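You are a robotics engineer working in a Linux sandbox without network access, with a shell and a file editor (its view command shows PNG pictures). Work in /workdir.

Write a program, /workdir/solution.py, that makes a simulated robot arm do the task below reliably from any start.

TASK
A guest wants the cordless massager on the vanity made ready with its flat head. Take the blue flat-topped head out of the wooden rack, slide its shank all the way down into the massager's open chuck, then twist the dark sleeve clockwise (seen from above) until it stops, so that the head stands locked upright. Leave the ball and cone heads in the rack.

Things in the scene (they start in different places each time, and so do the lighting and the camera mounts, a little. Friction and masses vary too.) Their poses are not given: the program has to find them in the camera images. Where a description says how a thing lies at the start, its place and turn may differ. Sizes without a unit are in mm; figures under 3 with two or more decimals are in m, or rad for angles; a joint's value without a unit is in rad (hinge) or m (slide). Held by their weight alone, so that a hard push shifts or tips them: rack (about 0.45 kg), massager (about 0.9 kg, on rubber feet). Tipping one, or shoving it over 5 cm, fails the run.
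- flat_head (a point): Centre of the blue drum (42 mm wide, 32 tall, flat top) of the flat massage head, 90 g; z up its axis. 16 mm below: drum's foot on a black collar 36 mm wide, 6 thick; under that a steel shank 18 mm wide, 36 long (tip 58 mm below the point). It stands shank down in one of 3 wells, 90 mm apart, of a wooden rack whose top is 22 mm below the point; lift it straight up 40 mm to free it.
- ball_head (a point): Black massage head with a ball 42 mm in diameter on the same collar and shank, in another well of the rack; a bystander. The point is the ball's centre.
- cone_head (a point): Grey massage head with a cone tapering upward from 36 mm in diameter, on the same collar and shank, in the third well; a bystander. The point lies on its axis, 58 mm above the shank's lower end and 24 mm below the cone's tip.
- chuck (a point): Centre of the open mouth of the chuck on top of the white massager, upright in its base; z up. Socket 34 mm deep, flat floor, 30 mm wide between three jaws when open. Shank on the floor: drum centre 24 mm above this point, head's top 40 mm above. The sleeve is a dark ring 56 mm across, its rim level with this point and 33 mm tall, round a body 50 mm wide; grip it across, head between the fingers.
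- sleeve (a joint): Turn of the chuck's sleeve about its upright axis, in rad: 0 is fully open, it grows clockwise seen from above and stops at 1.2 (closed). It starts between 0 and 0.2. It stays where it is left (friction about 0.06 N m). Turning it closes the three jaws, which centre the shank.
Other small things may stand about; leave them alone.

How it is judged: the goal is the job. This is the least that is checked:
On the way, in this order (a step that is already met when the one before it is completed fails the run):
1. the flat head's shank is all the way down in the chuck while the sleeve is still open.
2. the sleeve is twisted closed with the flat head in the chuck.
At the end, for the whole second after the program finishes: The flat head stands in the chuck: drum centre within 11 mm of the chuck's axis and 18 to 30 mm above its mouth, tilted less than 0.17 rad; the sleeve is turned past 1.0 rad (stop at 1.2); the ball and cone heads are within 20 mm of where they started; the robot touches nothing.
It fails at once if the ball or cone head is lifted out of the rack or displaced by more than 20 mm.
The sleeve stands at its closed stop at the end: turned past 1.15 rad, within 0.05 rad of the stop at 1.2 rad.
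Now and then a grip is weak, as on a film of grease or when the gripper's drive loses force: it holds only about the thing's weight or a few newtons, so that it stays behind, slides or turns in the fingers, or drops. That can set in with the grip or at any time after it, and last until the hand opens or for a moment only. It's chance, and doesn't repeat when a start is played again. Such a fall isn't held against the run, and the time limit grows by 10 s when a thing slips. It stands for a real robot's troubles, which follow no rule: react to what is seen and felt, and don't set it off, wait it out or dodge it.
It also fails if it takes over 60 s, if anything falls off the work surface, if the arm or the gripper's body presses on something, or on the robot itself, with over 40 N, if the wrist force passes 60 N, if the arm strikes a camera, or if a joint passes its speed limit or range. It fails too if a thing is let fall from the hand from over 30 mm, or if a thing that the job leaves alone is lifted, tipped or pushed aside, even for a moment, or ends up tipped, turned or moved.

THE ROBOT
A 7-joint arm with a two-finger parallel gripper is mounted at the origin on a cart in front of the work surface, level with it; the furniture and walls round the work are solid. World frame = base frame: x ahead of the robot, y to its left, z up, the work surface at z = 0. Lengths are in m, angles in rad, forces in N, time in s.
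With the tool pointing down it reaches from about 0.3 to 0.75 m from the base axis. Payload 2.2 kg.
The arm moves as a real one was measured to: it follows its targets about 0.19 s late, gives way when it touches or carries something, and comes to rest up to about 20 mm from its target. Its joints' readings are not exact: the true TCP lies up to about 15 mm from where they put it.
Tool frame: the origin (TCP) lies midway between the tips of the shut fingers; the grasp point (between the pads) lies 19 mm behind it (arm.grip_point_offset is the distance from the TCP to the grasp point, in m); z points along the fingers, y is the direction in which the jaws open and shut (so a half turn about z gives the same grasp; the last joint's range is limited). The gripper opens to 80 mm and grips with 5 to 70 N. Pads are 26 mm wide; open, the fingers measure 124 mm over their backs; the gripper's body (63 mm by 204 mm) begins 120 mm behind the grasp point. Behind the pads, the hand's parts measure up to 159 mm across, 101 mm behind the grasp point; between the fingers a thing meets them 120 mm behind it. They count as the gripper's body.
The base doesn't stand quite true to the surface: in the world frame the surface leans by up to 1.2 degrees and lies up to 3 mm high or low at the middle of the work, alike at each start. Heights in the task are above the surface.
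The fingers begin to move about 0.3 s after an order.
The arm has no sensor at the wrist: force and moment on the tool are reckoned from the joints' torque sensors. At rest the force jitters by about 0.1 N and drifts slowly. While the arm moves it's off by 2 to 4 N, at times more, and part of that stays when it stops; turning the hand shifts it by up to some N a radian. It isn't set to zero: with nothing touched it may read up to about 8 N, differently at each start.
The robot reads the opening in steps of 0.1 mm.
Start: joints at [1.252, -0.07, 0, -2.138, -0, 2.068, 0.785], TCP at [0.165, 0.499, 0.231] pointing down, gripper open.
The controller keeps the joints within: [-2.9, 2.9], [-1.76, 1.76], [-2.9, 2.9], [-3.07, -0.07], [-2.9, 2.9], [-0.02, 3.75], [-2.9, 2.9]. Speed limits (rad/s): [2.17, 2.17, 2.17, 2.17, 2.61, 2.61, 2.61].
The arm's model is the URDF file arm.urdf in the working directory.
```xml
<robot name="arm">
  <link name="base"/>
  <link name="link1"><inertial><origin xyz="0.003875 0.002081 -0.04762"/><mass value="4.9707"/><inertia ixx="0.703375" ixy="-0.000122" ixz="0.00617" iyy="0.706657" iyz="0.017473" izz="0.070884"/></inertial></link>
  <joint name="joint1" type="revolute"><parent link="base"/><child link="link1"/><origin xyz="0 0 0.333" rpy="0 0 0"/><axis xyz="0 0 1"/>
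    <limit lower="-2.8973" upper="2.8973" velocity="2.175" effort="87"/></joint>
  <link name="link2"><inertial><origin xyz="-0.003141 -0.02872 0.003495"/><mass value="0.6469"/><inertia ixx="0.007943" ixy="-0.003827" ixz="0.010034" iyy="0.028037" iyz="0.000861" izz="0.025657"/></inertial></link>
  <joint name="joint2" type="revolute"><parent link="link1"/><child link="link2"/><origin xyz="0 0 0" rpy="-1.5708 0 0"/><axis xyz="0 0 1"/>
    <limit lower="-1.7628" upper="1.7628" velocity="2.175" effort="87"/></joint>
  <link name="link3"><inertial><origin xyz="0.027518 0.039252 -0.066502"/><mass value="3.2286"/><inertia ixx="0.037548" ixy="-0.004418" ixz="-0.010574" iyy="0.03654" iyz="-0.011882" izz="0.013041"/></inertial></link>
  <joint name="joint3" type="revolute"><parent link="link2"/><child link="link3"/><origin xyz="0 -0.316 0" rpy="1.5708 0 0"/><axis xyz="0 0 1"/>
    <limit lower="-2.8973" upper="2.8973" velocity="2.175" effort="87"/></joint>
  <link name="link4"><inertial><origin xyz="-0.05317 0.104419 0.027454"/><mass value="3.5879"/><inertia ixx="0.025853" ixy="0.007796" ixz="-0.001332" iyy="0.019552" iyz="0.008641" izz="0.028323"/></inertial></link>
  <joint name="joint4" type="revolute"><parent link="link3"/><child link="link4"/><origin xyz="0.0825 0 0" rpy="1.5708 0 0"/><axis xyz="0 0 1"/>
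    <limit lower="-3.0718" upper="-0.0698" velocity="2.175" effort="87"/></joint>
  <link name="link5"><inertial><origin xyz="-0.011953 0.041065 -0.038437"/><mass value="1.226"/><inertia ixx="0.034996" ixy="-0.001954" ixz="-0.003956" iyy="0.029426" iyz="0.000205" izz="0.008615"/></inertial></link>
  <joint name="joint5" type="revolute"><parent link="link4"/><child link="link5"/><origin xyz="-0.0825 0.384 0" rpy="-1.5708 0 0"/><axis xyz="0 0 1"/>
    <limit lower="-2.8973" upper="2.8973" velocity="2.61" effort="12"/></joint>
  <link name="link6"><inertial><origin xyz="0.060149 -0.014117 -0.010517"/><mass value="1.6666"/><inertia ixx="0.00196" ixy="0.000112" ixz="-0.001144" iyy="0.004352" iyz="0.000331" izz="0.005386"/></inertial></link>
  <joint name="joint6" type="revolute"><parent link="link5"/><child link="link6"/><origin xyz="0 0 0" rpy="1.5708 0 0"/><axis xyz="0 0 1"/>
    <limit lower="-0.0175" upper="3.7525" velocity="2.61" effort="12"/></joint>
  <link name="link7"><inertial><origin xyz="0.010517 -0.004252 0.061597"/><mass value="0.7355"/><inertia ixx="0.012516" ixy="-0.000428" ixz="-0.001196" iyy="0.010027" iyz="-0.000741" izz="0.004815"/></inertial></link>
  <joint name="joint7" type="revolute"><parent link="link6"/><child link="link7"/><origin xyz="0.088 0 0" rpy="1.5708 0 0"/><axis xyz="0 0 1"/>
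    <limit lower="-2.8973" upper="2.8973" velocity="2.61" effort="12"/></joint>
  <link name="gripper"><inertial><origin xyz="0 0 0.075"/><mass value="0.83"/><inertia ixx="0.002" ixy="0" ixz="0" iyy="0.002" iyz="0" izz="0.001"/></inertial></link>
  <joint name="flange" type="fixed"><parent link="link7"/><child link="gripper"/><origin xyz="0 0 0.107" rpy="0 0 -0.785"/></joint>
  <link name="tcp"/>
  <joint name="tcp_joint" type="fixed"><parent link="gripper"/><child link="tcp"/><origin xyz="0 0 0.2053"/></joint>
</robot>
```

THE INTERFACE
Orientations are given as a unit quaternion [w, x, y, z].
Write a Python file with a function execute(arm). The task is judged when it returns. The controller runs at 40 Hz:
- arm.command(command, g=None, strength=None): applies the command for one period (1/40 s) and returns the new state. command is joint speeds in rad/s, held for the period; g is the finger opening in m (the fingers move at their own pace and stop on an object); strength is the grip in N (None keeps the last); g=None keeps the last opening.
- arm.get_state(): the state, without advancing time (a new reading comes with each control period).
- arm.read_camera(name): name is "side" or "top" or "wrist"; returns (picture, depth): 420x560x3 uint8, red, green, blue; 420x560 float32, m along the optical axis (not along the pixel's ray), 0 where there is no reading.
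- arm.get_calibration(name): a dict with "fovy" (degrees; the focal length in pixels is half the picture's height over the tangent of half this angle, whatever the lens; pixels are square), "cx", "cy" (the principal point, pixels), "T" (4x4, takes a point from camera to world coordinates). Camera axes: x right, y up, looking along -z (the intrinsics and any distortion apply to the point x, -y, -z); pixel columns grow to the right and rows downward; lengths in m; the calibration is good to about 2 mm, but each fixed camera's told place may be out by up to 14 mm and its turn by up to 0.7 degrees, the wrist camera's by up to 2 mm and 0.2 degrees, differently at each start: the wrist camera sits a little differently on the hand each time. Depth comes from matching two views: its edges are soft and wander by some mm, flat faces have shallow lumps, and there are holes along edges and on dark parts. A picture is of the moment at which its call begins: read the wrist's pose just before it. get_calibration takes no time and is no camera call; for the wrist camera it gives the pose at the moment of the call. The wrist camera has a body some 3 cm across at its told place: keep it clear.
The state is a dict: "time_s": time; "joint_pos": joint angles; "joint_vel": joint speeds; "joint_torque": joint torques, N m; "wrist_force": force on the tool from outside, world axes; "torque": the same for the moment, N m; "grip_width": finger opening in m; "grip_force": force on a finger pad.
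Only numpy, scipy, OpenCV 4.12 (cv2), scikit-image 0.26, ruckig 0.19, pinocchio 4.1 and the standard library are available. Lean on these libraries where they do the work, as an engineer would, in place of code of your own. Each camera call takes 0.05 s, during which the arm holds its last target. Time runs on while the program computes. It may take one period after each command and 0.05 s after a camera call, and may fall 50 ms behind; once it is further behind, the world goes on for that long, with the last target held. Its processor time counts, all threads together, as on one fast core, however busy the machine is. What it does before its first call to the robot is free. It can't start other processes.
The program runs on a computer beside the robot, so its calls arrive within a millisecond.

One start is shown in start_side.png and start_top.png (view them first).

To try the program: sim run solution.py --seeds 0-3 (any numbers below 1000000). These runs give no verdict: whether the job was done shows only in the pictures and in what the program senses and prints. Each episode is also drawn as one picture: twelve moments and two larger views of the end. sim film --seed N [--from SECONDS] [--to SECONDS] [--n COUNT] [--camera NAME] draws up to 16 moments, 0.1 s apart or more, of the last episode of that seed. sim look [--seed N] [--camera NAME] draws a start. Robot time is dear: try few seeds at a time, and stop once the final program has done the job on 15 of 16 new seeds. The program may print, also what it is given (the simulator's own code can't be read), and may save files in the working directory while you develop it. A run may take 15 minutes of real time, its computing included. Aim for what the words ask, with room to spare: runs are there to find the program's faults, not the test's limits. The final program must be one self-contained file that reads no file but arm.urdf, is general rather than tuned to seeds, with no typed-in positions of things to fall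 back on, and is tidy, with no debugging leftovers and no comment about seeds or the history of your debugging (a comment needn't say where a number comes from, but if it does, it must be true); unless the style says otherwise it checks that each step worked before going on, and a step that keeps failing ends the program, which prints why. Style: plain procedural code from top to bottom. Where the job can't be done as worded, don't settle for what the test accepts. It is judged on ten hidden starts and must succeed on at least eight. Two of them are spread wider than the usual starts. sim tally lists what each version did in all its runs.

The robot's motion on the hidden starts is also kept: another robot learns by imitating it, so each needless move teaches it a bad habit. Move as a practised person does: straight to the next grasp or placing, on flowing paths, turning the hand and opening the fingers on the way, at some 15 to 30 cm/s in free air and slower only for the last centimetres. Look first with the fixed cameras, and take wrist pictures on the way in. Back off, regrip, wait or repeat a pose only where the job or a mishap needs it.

View /workdir/start_side.png

View /workdir/start_top.png

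```bash
cd /workdir; ls -la; sim --help; sim run --help; nproc; python3 -V
```

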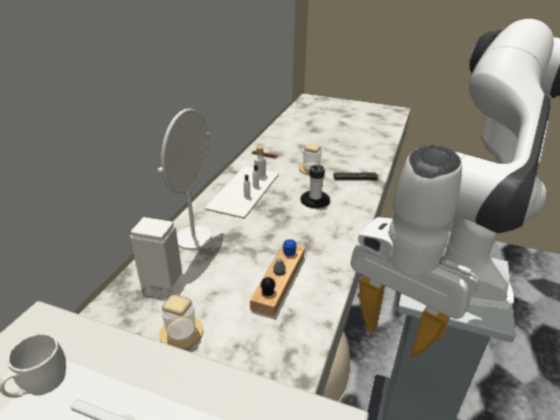

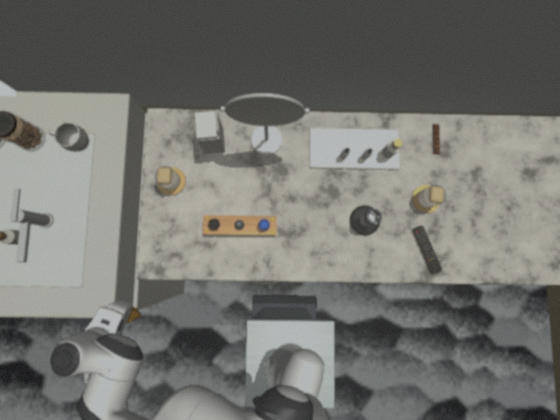

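```text
total 644
drwxr-xr-x  3 agent agent   4096 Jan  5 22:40 .
drwxr-xr-x 23 root  root    4096 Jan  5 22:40 ..
-rw-r--r--  1 agent agent   3568 Jan  1  1970 arm.urdf
drwxr-xr-x  2 agent agent   4096 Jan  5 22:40 pics
-rw-r--r--  1 agent agent 280832 Jan  1  1970 start_side.png
-rw-r--r--  1 agent agent 357602 Jan  1  1970 start_top.png
usage: sim [-h] {run,look,film,tally} ...

positional arguments:
  {run,look,film,tally}

options:
  -h, --help            show this help message and exit
usage: sim run [-h] [--seeds SEEDS] [--film] program

positional arguments:
  program

options:
  -h, --help     show this help message and exit
  --seeds SEEDS
  --film
4
Python 3.13.15
```

```bash
cd /workdir; mkdir -p dev; cat > dev/cap.py <<'E'
import numpy as np, pickle, time
def execute(arm):
    d={}
    for n in ('top','side','wrist'):
        c=arm.get_calibration(n); p,z=arm.read_camera(n); d[n]=(c,p,z)
    d['s']=arm.get_state()
    print(d['s'], [d[n][0] for n in ('top','side','wrist')], arm.grip_point_offset, [a for a in dir(arm) if a[0]!='_'])
    pickle.dump(d,open('/workdir/dev/cap_%d.pkl'%(time.time()*1000),'wb'))
E
sim run dev/cap.py --seeds 0-7 | cut -c1-300 | head -70; ls dev pics; sim look --help
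```

```text
seed 0: ran (1.45 s)
  peaks (forces smoothed over 0.04 s; joint_speed as a share of its limit): {'wrist_N': 0.04, 'joint_speed': 0.0}
  printed:
    {'time_s': 0.15, 'joint_pos': array([ 1.25201389e+00, -6.46274318e-02, -4.09724219e-07, -2.13746028e+00,
           -2.81058815e-06,  2.06795821e+00,  7.85000724e-01]), 'joint_vel': array([-0.00103915,  0.0005714 , -0.00044394, -0.00040711, -0.000387  ,
           -0.00089932, -0.0009062 ]), 'joint_torque': array([  1.2490064 , -30.01484128,   1.20449326,  23.63326291,
             0.90852434,   2.11297826,  -0.11398668]), 'wrist_force': array([ 1.86945598,  1.91113919, -3.13433439]), 'torque': array([ 0.25648013, -0.4527771 , -0.12851816]), 'grip_force': 0.0, 'grip_width': 0.08053500000000001} [{'fovy': 56.737327039151964, 'cx': 278.66274968477177, 'cy': 204.1650
             3.53558026e-01],
           [-9.99907362e-01, -9.45351001e-04,  1.35784555e-02,
             8.80509727e-02],
           [ 1.32354272e-02,  1.65296155e-01,  9.86155163e-01,
             1.43845895e+00],
           [ 0.00000000e+00,  0.00000000e+00,  0.00000000e+00,
             1.00000000e+00]])}, {'fovy': 51.92130748485741, 'cx': 280.779341940914, 'cy': 209.7171099087985, 'T': array([[-0.93479266,  0.17292128, -0.31025944,  0.13374003],
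           [-0.35472332, -0.49943547,  0.79040216,  1.09586773],
           [-0.01827721,  0.84891839,  0.52820782,  0.83155387],
           [ 0.        ,  0.        ,  0.        ,  1.        ]])}, {'fovy': 48.06236200285164, 'cx': 290.57815431989746, 'cy': 216.2977334123873, 'T': array([[ 0.94943509,  0.30145131,  0.08775033,  0.20883424],
           [-0.31395974,  0.91293593,  0.2607245 ,  0.57003791],
           [-0.00151468, -0.27509105,  0.96141698,  0.41366512],
           [ 0.        ,  0.        ,  0.        ,  1.        ]])}] 0.0189 ['Unreachable', 'command', 'get_calibration', 'get_state', 'grip_point_offset', 'read_camera']
seed 1: ran (1.45 s)
  peaks (forces smoothed over 0.04 s; joint_speed as a share of its limit): {'wrist_N': 0.04, 'joint_speed': 0.0}
  printed:
    {'time_s': 0.15, 'joint_pos': array([ 1.25200930e+00, -6.46317117e-02,  4.09274942e-07, -2.13746264e+00,
           -1.24089527e-06,  2.06795996e+00,  7.85000149e-01]), 'joint_vel': array([ 0.00050019, -0.00160158, -0.00034316, -0.00021737,  0.00059547,
            0.00054074,  0.00051991]), 'joint_torque': array([  1.04081215, -28.80861843,   0.97114029,  24.26201524,
             0.53810474,   3.0748201 ,  -0.09539584]), 'wrist_force': array([-0.16065697, -3.02671429, -0.82054399]), 'torque': array([-0.14663047,  0.04291253, -0.13130406]), 'grip_force': 0.0, 'grip_width': 0.08053500000000001} [{'fovy': 56.737327039151964, 'cx': 278.66274968477177, 'cy': 204.1650
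           [-0.99976568, -0.01727451,  0.01304554,  0.08025197],
           [ 0.01046398,  0.14190132,  0.9898255 ,  1.42756142],
           [ 0.        ,  0.        ,  0.        ,  1.        ]])}, {'fovy': 51.92130748485741, 'cx': 280.779341940914, 'cy': 209.7171099087985, 'T': array([[-0.9420357 ,  0.17001124, -0.2892489 ,  0.15117513],
           [-0.33522995, -0.51233042,  0.79065695,  1.10031428],
           [-0.01377044,  0.84179197,  0.5396264 ,  0.85593592],
           [ 0.        ,  0.        ,  0.        ,  1.        ]])}, {'fovy': 48.06236200285164, 'cx': 290.57815431989746, 'cy': 216.2977334123873, 'T': array([[ 0.94943509,  0.30145131,  0.08775033,  0.20883481],
           [-0.31395974,  0.91293593,  0.2607245 ,  0.57003767],
           [-0.00151468, -0.27509105,  0.96141698,  0.41366573],
           [ 0.        ,  0.        ,  0.        ,  1.        ]])}] 0.0189 ['Unreachable', 'command', 'get_calibration', 'get_state', 'grip_point_offset', 'read_camera']
seed 2: ran (1.45 s)
  peaks (forces smoothed over 0.04 s; joint_speed as a share of its limit): {'wrist_N': 0.04, 'joint_speed': 0.0}
  printed:
    {'time_s': 0.15, 'joint_pos': array([ 1.25201448e+00, -6.46303798e-02,  2.99948958e-06, -2.13746519e+00,
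            6.36802585e-07,  2.06795747e+00,  7.85003763e-01]), 'joint_vel': array([-0.00199216,  0.00174405,  0.00098645,  0.00046926, -0.00177145,
            0.00036971, -0.00231694]), 'joint_torque': array([ 4.95589039e-01, -3.00489784e+01,  4.62601850e-01,  2.45224640e+01,
            3.14944578e-01,  2.79462028e+00, -2.48301568e-02]), 'wrist_force': array([-0.15656814, -0.27247184, -3.01147404]), 'torque': array([ 0.10114922,  0.20728185, -0.02755169]), 'grip_force': 0.0, 'grip_width': 0.08053500000000001} [{'fovy': 56.737327039151964, 'cx': 278.66274968477177, 'cy':
           [-0.99953735, -0.02959731,  0.00700615,  0.06934803],
           [ 0.00201786,  0.1653126 ,  0.98623916,  1.46539288],
           [ 0.        ,  0.        ,  0.        ,  1.        ]])}, {'fovy': 51.92130748485741, 'cx': 280.779341940914, 'cy': 209.7171099087985, 'T': array([[-0.93290108,  0.16366241, -0.32079619,  0.15851992],
           [-0.35818194, -0.51425124,  0.77926335,  1.10014939],
           [-0.03743372,  0.84187902,  0.53836645,  0.85255133],
           [ 0.        ,  0.        ,  0.        ,  1.        ]])}, {'fovy': 48.06236200285164, 'cx': 290.57815431989746, 'cy': 216.2977334123873, 'T': array([[ 0.94943509,  0.30145131,  0.08775033,  0.20883303],
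           [-0.31395974,  0.91293593,  0.2607245 ,  0.57003803],
           [-0.00151468, -0.27509105,  0.96141698,  0.41366524],
           [ 0.        ,  0.        ,  0.        ,  1.        ]])}] 0.0189 ['Unreachable', 'command', 'get_calibration', 'get_state', 'grip_point_offset', 'read_camera']
seed 3: ran (1.45 s)
  peaks (forces smoothed over 0.04 s; joint_speed as a share of its limit): {'wrist_N': 0.04, 'joint_speed': 0.0}
  printed:
    {'time_s': 0.15, 'joint_pos': array([ 1.25201518e+00, -6.46218175e-02,  1.28124517e-06, -2.13746603e+00,
           -7.41023366e-07,  2.06795427e+00,  7.84999696e-01]), 'joint_vel': array([-8.56921086e-04,  2.95595925e-05,  8.34004805e-04,  5.44279644e-04,
            9.23205934e-04,  9.60968780e-04,  6.97011064e-04]), 'joint_torque': array([  1.00205413, -27.65620494,   0.95633747,  21.97033387,
             0.66910881,   2.08003096,  -0.05727149]), 'wrist_force': array([1.20444437, 0.7123794 , 1.60448015]), 'torque': array([ 0.09886281, -0.10725307, -0.02913992]), 'grip_force': 0.0, 'grip_width': 0.08053500000000001} [{'fovy': 56.737327039151964, 'cx': 278.66274968477177, 'cy': 204.1650272
           [-0.99985701, -0.01030307,  0.0134091 ,  0.0693413 ],
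           [ 0.01172669,  0.1488631 ,  0.98878828,  1.45884101],
           [ 0.        ,  0.        ,  0.        ,  1.        ]])}, {'fovy': 51.92130748485741, 'cx': 280.779341940914, 'cy': 209.7171099087985, 'T': array([[-0.92052116,  0.22070867, -0.32237942,  0.13288969],
           [-0.3903966 , -0.48750298,  0.78098101,  1.10123994],
           [ 0.01520835,  0.84476537,  0.53492072,  0.8502406 ],
           [ 0.        ,  0.        ,  0.        ,  1.        ]])}, {'fovy': 48.06236200285164, 'cx': 290.57815431989746, 'cy': 216.2977334123873, 'T': array([[ 0.94943509,  0.30145131,  0.08775033,  0.20883368],
           [-0.31395974,  0.91293593,  0.2607245 ,  0.57003783],
           [-0.00151468, -0.27509105,  0.96141698,  0.41366566],
           [ 0.        ,  0.        ,  0.        ,  1.        ]])}] 0.0189 ['Unreachable', 'command', 'get_calibration', 'get_state', 'grip_point_offset', 'read_camera']
seed 4: ran (1.45 s)
  peaks (forces smoothed over 0.04 s; joint_speed as a share of its limit): {'wrist_N': 0.04, 'joint_speed': 0.0}
dev:
cap.py
cap_1799214988570.pkl
cap_1799214988917.pkl
cap_1799214988987.pkl
cap_1799214989022.pkl
cap_1799214997422.pkl
cap_1799214997466.pkl
cap_1799214997528.pkl
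cap_1799214998172.pkl

pics:
usage: sim look [-h] [--seed SEED] [--camera CAMERA]

options:
  -h, --help       show this help message and exit
  --seed SEED
  --camera CAMERA
```

```bash
cd /workdir; ls . pics; cat > dev/v.py <<'E'
import pickle,glob,numpy as np,cv2
fs=sorted(glob.glob('dev/cap_*.pkl'))
D=[pickle.load(open(f,'rb')) for f in fs]
t=[cv2.resize(d['top'][1][70:310,120:480],None,fx=1.4,fy=1.4) for d in D]
s=[cv2.resize(d['side'][1][90:330,80:440],None,fx=1.4,fy=1.4) for d in D]
im=np.vstack([np.hstack(t[:4]),np.hstack(s[:4]),np.hstack(t[4:]),np.hstack(s[4:])])
cv2.imwrite('dev/a.png',im[...,::-1])
E
python3 dev/v.py
```

View /workdir/dev/a.png

```text
.:
arm.urdf
dev
pics
start_side.png
start_top.png

pics:
```

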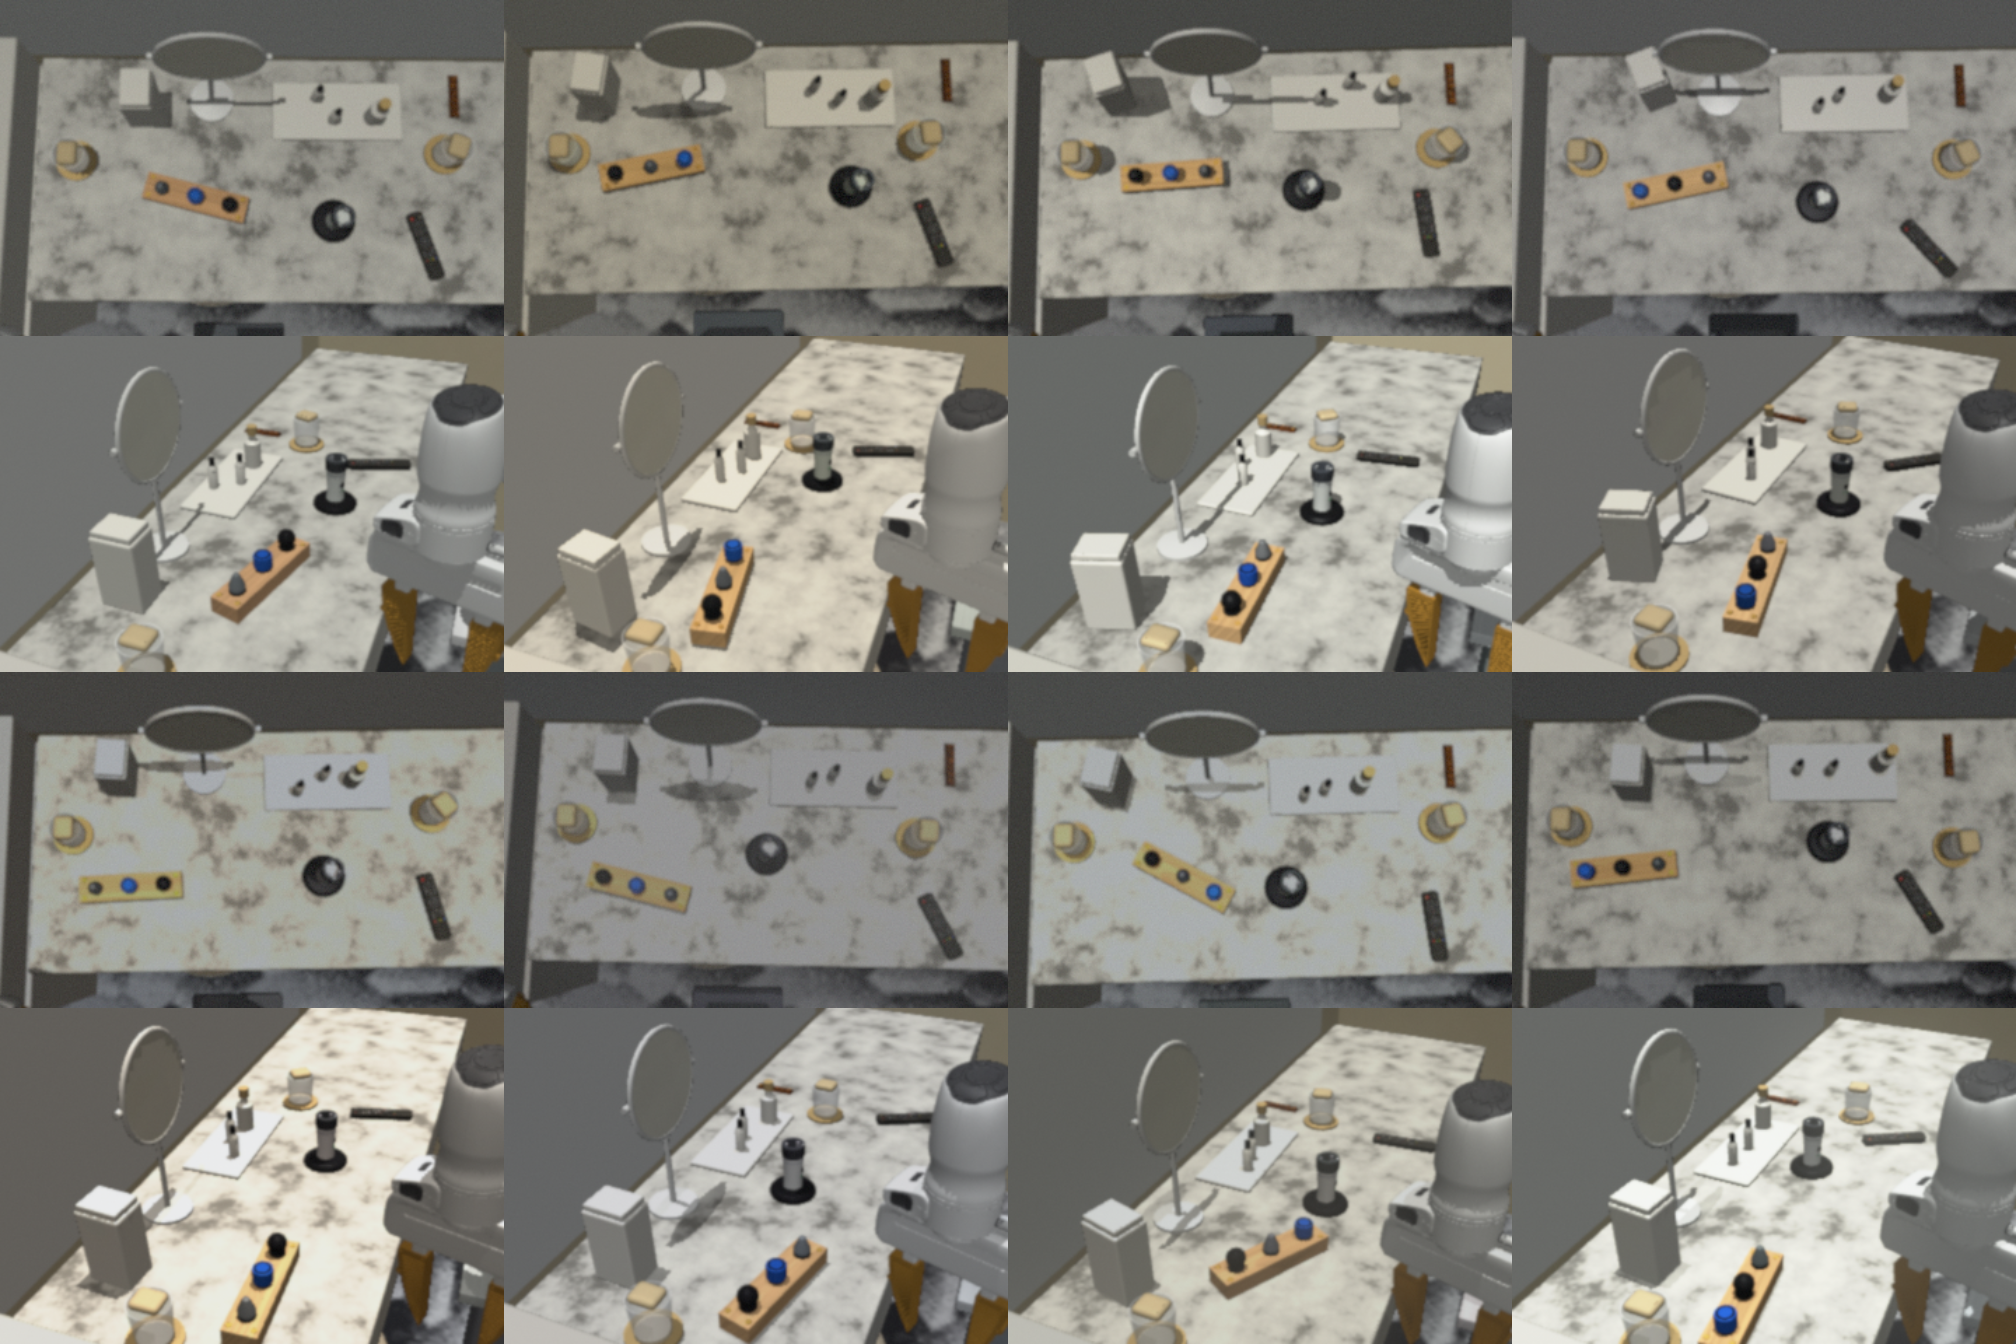

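```bash
cd /workdir; cat > dev/u.py <<'E'
import pickle,glob,numpy as np,cv2
np.set_printoptions(precision=4,suppress=True,linewidth=160)
def cloud(c,z):
    f=210/np.tan(np.radians(c['fovy'])/2)
    v,u=np.mgrid[:420,:560]
    P=np.stack([(u-c['cx'])/f*z,-(v-c['cy'])/f*z,-z],-1)
    return P@c['T'][:3,:3].T+c['T'][:3,3]
def hm(c,z,lo=-.02,hi=.22):
    P=cloud(c,z); h=cv2.applyColorMap((np.clip((P[...,2]-lo)/(hi-lo),0,1)*255).astype('u1'),cv2.COLORMAP_TURBO); h[z==0]=0; return h
E
cat > dev/v.py <<'E'
from u import *
D=[pickle.load(open(f,'rb')) for f in sorted(glob.glob('dev/cap_*.pkl'))]
rows=[]
for d in (D[0],D[5]):
    rows.append(np.hstack([d[n][1][...,::-1] for n in ('top','side','wrist')]))
    rows.append(np.hstack([hm(d[n][0],d[n][2]) for n in ('top','side','wrist')]))
cv2.imwrite('dev/a.png',np.vstack(rows))
for n in ('top','side','wrist'): print(D[0][n][0])
E
python3 dev/v.py
```

View /workdir/dev/a.png

```text
{'fovy': 56.737327039151964, 'cx': 278.66274968477177, 'cy': 204.16502728871941, 'T': array([[-0.0032,  0.9862, -0.1653,  0.3536],
       [-0.9999, -0.0009,  0.0136,  0.0881],
       [ 0.0132,  0.1653,  0.9862,  1.4385],
       [ 0.    ,  0.    ,  0.    ,  1.    ]])}
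{'fovy': 51.92130748485741, 'cx': 280.779341940914, 'cy': 209.7171099087985, 'T': array([[-0.9348,  0.1729, -0.3103,  0.1337],
       [-0.3547, -0.4994,  0.7904,  1.0959],
       [-0.0183,  0.8489,  0.5282,  0.8316],
       [ 0.    ,  0.    ,  0.    ,  1.    ]])}
{'fovy': 48.06236200285164, 'cx': 290.57815431989746, 'cy': 216.2977334123873, 'T': array([[ 0.9494,  0.3015,  0.0878,  0.2088],
       [-0.314 ,  0.9129,  0.2607,  0.57  ],
       [-0.0015, -0.2751,  0.9614,  0.4137],
       [ 0.    ,  0.    ,  0.    ,  1.    ]])}
```

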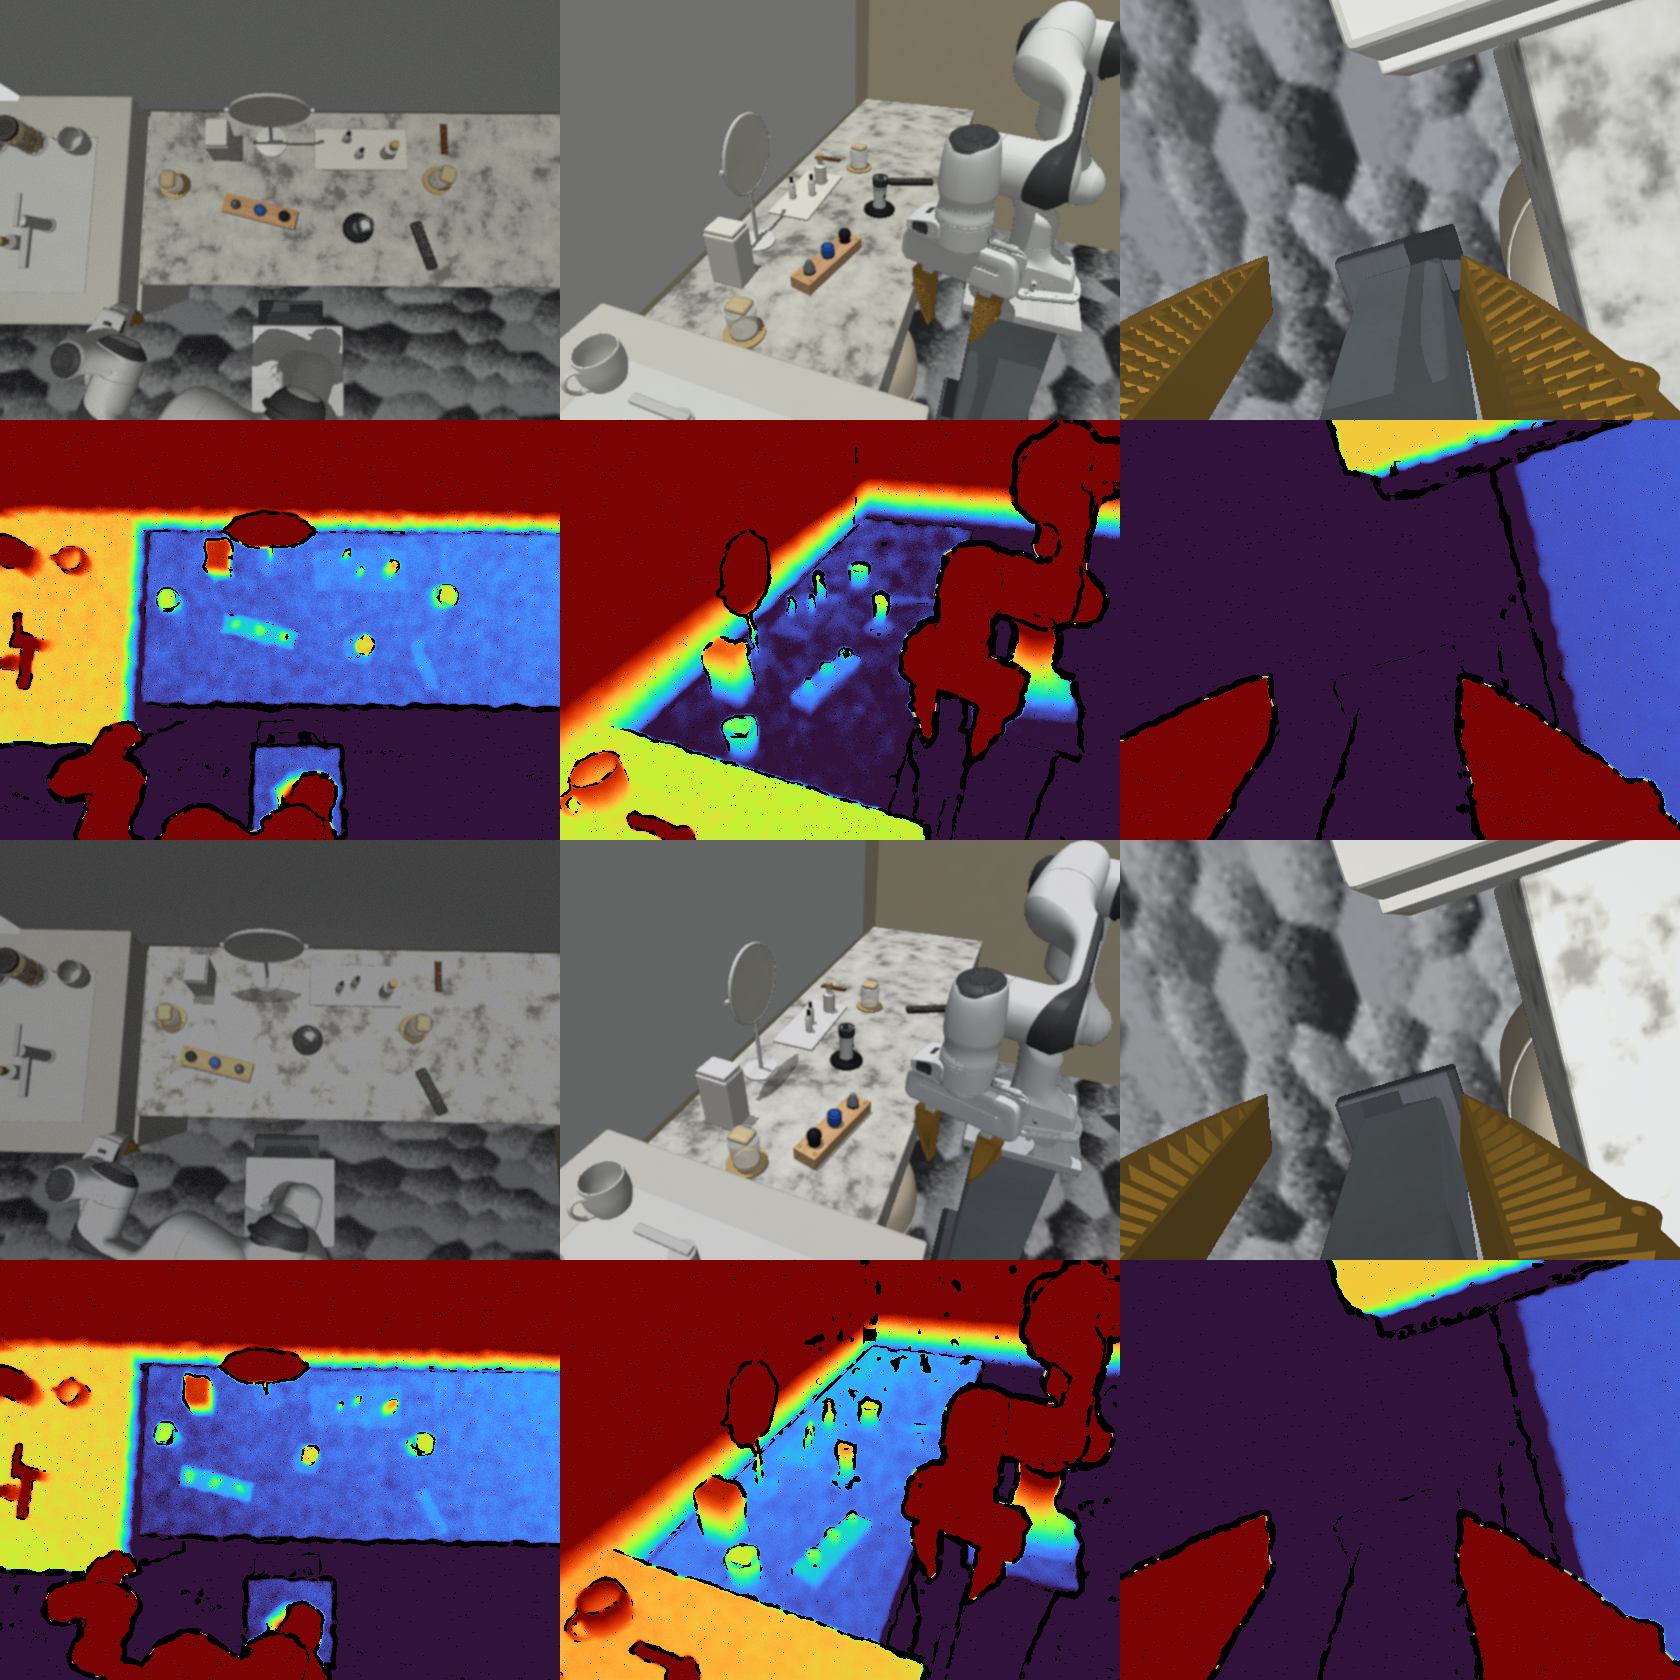

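```bash
cd /workdir; cat > dev/v.py <<'E'
from u import *
from scipy import ndimage as ni
D=[pickle.load(open(f,'rb')) for f in sorted(glob.glob('dev/cap_*.pkl'))]
for d in D:
  for n in ('top','side'):
    c,p,z=d[n]; P=cloud(c,z)
    m=(z>0)&(P[...,0]>.33)&(P[...,0]<.8)&(abs(P[...,1])<.5)
    Q=P[m&(abs(P[...,2])<.05)][::7]; A=np.c_[Q[:,:2],np.ones(len(Q))]; k=np.ones(len(Q),bool)
    for t in (.02,.01,.007,.007):
        w=np.linalg.lstsq(A[k],Q[k,2],rcond=None)[0]; k=abs(A@w-Q[:,2])<t
    h=P[...,2]-P[...,:2]@w[:2]-w[2]
    print(n,w)
    f=p.astype(float); bl=(f[...,2]-f[...,:2].max(-1))/(f[...,2]+10)
    b=(bl>.25)&m; print('  blue',b.sum(),np.median(P[b],0),np.median(h[b]),np.median(f[b],0))
    if n=='top':
      L,N=ni.label(m&(h>.03))
      for i in range(1,N+1):
        k=L==i
        if k.sum()>40: print('   ',k.sum(),P[k][:,:2].min(0),P[k][:,:2].max(0),np.percentile(h[k],[50,90]),np.median(f[k],0))
E
python3 dev/v.py
```

```text
top [ 0.0142 -0.0115  0.0014]
  blue 84 [0.5614 0.1385 0.0812] 0.07336814939499615 [ 39.   67.  115.5]
    532 [0.7567 0.2409] [0.7996 0.3338] [0.1615 0.1879] [120. 119. 111.]
    183 [ 0.7588 -0.3649] [ 0.7991 -0.3142] [0.0768 0.1231] [119. 114.  90.]
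    63 [ 0.7633 -0.2488] [ 0.7976 -0.2172] [0.0585 0.0748] [106. 105.  99.]
    91 [ 0.6514 -0.4996] [ 0.7164 -0.4839] [0.0588 0.0728] [126. 121. 110.]
    394 [0.6318 0.4253] [0.7109 0.4996] [0.0912 0.1088] [138. 131. 107.]
    1168 [0.5041 0.0095] [0.6186 0.2714] [0.0416 0.0709] [157. 123.  88.]
    317 [ 0.4673 -0.2737] [ 0.5542 -0.1942] [0.1119 0.126 ] [77. 80. 79.]
side [ 0.0069 -0.0094 -0.019 ]
  blue 163 [0.5498 0.1539 0.0509] 0.06717271742177586 [ 28.  57. 110.]
top [ 0.0182 -0.0047 -0.019 ]
  blue 82 [0.6166 0.1698 0.0622] 0.07095547003616128 [ 34.   67.5 110. ]
    156 [0.796  0.1042] [0.8    0.1672] [0.4046 0.4241] [76. 75. 65.]
    42 [0.7974 0.19  ] [0.8    0.2147] [0.3292 0.3494] [76.  74.  65.5]
    72 [0.7964 0.0521] [0.8    0.0867] [0.2786 0.3093] [76.5 75.  66. ]
    638 [0.7496 0.348 ] [0.8    0.4486] [0.1583 0.1857] [89. 87. 79.]
    209 [ 0.7601 -0.3775] [ 0.7998 -0.3053] [0.0795 0.1221] [96. 93. 80.]
    48 [ 0.7666 -0.2652] [ 0.7912 -0.2296] [0.0573 0.0788] [83.  82.  74.5]
    448 [ 0.6307 -0.4994] [ 0.7254 -0.4078] [0.0809 0.1045] [136. 127. 100.]
    324 [0.6152 0.4432] [0.7004 0.5   ] [0.0961 0.1089] [144.5 132.  101. ]
    1256 [0.5467 0.1251] [0.6581 0.3886] [0.0422 0.0718] [157. 124.  79.]
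    236 [ 0.5173 -0.3282] [ 0.5756 -0.2433] [0.1165 0.1288] [72. 75. 73.]
side [ 0.0181 -0.0135 -0.0097]
  blue 155 [0.6188 0.1563 0.0654] 0.06624358497448067 [ 33.  64. 110.]
top [ 0.0239 -0.0084 -0.0149]
  blue 74 [0.613  0.2134 0.0751] 0.07726553190612756 [ 44.   76.  127.5]
    122 [0.788  0.3574] [0.8    0.3903] [0.1007 0.1699] [68.5 68.  63. ]
    179 [ 0.6402 -0.4999] [ 0.7106 -0.469 ] [0.0626 0.1048] [135. 130. 115.]
    344 [0.6343 0.433 ] [0.7324 0.5   ] [0.0901 0.1101] [145.5 136.  111. ]
    1154 [0.578  0.0756] [0.6557 0.3501] [0.0448 0.0746] [168. 134.  91.]
    193 [ 0.54   -0.1803] [ 0.5857 -0.1198] [0.1089 0.1271] [81. 84. 82.]
side [ 0.0278 -0.006  -0.0163]
  blue 174 [0.6114 0.2395 0.0656] 0.06633733278903356 [ 32.   66.  135.5]
top [ 0.0183 -0.0211 -0.0018]
  blue 74 [0.5552 0.2927 0.0737] 0.07126744650250749 [ 48.  75. 120.]
    301 [0.7773 0.2194] [0.7999 0.2942] [0.1293 0.1802] [80. 79. 77.]
    70 [ 0.7683 -0.194 ] [ 0.799  -0.1554] [0.0572 0.0781] [104.5 103.   98.5]
    424 [0.624  0.4128] [0.713  0.4995] [0.0877 0.11  ] [138. 130. 111.]
    48 [ 0.6176 -0.4999] [ 0.6588 -0.4896] [0.0598 0.0736] [110.5 107.5 102. ]
    1237 [0.5161 0.0745] [0.6332 0.3371] [0.0406 0.0693] [173. 141. 100.]
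    298 [ 0.4977 -0.2137] [ 0.5645 -0.1347] [0.1096 0.1242] [62. 64. 66.]
side [ 0.0229 -0.0247 -0.0018]
  blue 185 [0.5547 0.3137 0.0742] 0.07065795684386383 [27. 50. 93.]
top [ 0.0188 -0.0115 -0.0068]
  blue 79 [0.5094 0.2925 0.0732] 0.07369250573071383 [ 45.  80. 140.]
    45 [0.7966 0.115 ] [0.8    0.1359] [0.351  0.3732] [67. 65. 58.]
    568 [0.7558 0.2801] [0.7998 0.3861] [0.152  0.1888] [87.5 84.5 80. ]
    183 [ 0.7667 -0.3416] [ 0.7997 -0.2808] [0.0834 0.1243] [114. 111.  94.]
    59 [ 0.748  -0.1724] [ 0.7934 -0.1424] [0.0552 0.0808] [96. 93. 87.]
    92 [ 0.6597 -0.4993] [ 0.7199 -0.4761] [0.0559 0.067 ] [105.  100.5  93. ]
    403 [0.6209 0.4184] [0.7084 0.4979] [0.0863 0.1042] [146. 137. 113.]
    241 [ 0.5053 -0.2616] [ 0.5595 -0.1907] [0.112  0.1266] [75. 74. 76.]
    1215 [0.4741 0.1625] [0.5465 0.431 ] [0.0413 0.0713] [163. 147.  99.]
side [ 0.0203 -0.0067 -0.0102]
  blue 182 [0.5059 0.3081 0.0643] 0.06635349248302183 [ 33.   63.5 125.5]
top [ 0.0216 -0.0195 -0.007 ]
  blue 71 [0.4824 0.2722 0.0777] 0.07960956552539206 [ 60.  79. 122.]
    721 [0.7402 0.2941] [0.7999 0.3814] [0.1668 0.1896] [101. 100.  98.]
    224 [ 0.7513 -0.4009] [ 0.8    -0.3284] [0.0892 0.1303] [114. 113.  98.]
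    42 [ 0.7685 -0.1925] [ 0.7911 -0.1655] [0.0519 0.0803] [88.  88.  85.5]
    287 [0.6231 0.4355] [0.7076 0.4998] [0.1001 0.1106] [138. 129. 108.]
    92 [0.6186 0.416 ] [0.6787 0.4641] [0.0467 0.0638] [110. 106.  98.]
    410 [ 0.6032 -0.4996] [ 0.6862 -0.4206] [0.0859 0.1045] [128. 120. 104.]
    276 [ 0.5553 -0.1044] [ 0.6339 -0.0305] [0.1132 0.1264] [72.5 74.  76. ]
    1259 [0.4244 0.1438] [0.5445 0.4056] [0.0434 0.0769] [145. 130.  96.]
side [ 0.0233 -0.0136  0.0034]
  blue 203 [0.4828 0.3027 0.0763] 0.06559745789708296 [ 28.  54. 110.]
top [ 0.0132 -0.011  -0.0108]
  blue 79 [0.498  0.0935 0.0665] 0.07181103206816646 [ 47.  83. 136.]
    1011 [ 0.7901 -0.0128] [0.8    0.2072] [0.3682 0.416 ] [73. 72. 66.]
    815 [0.7359 0.3102] [0.8    0.4308] [0.1581 0.1862] [117. 118. 114.]
    208 [ 0.7474 -0.3298] [ 0.7992 -0.2742] [0.082  0.1238] [123.  119.5 100. ]
    79 [ 0.7561 -0.2319] [ 0.7969 -0.1927] [0.0511 0.0752] [110. 109. 106.]
    75 [ 0.7377 -0.1661] [ 0.7718 -0.1356] [0.0555 0.0785] [109. 110. 104.]
    191 [ 0.6316 -0.4998] [ 0.7084 -0.4732] [0.0645 0.1056] [119. 115. 103.]
    389 [0.6108 0.4211] [0.6944 0.4981] [0.0858 0.1062] [142. 133. 112.]
    1270 [0.4545 0.0471] [0.6404 0.298 ] [0.0425 0.0719] [167.  147.  101.5]
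    262 [ 0.4818 -0.1281] [ 0.5384 -0.0622] [0.114  0.1243] [78.  82.  82.5]
side [ 0.0091 -0.0063 -0.0167]
  blue 107 [0.511  0.0981 0.0548] 0.06745175274115582 [ 53.  66. 101.]
top [ 0.0281 -0.011  -0.0125]
  blue 99 [0.5318 0.4033 0.0708] 0.07276400157486691 [ 35.  65. 110.]
    907 [0.7159 0.2445] [0.7999 0.3389] [0.177  0.1878] [121. 121. 116.]
    48 [ 0.7852 -0.2398] [ 0.7996 -0.2133] [0.0599 0.0823] [79.5 78.  76.5]
    423 [0.624  0.4243] [0.7134 0.4987] [0.0821 0.108 ] [130. 119.  97.]
    304 [ 0.5862 -0.2616] [ 0.6461 -0.1922] [0.1166 0.1294] [59.5 61.  62. ]
    1224 [0.5081 0.1804] [0.587  0.4503] [0.0424 0.0725] [150. 121.  81.]
side [ 0.022  -0.0126 -0.0041]
  blue 261 [0.5276 0.4285 0.0727] 0.07059669218100294 [ 36.  68. 132.]
```

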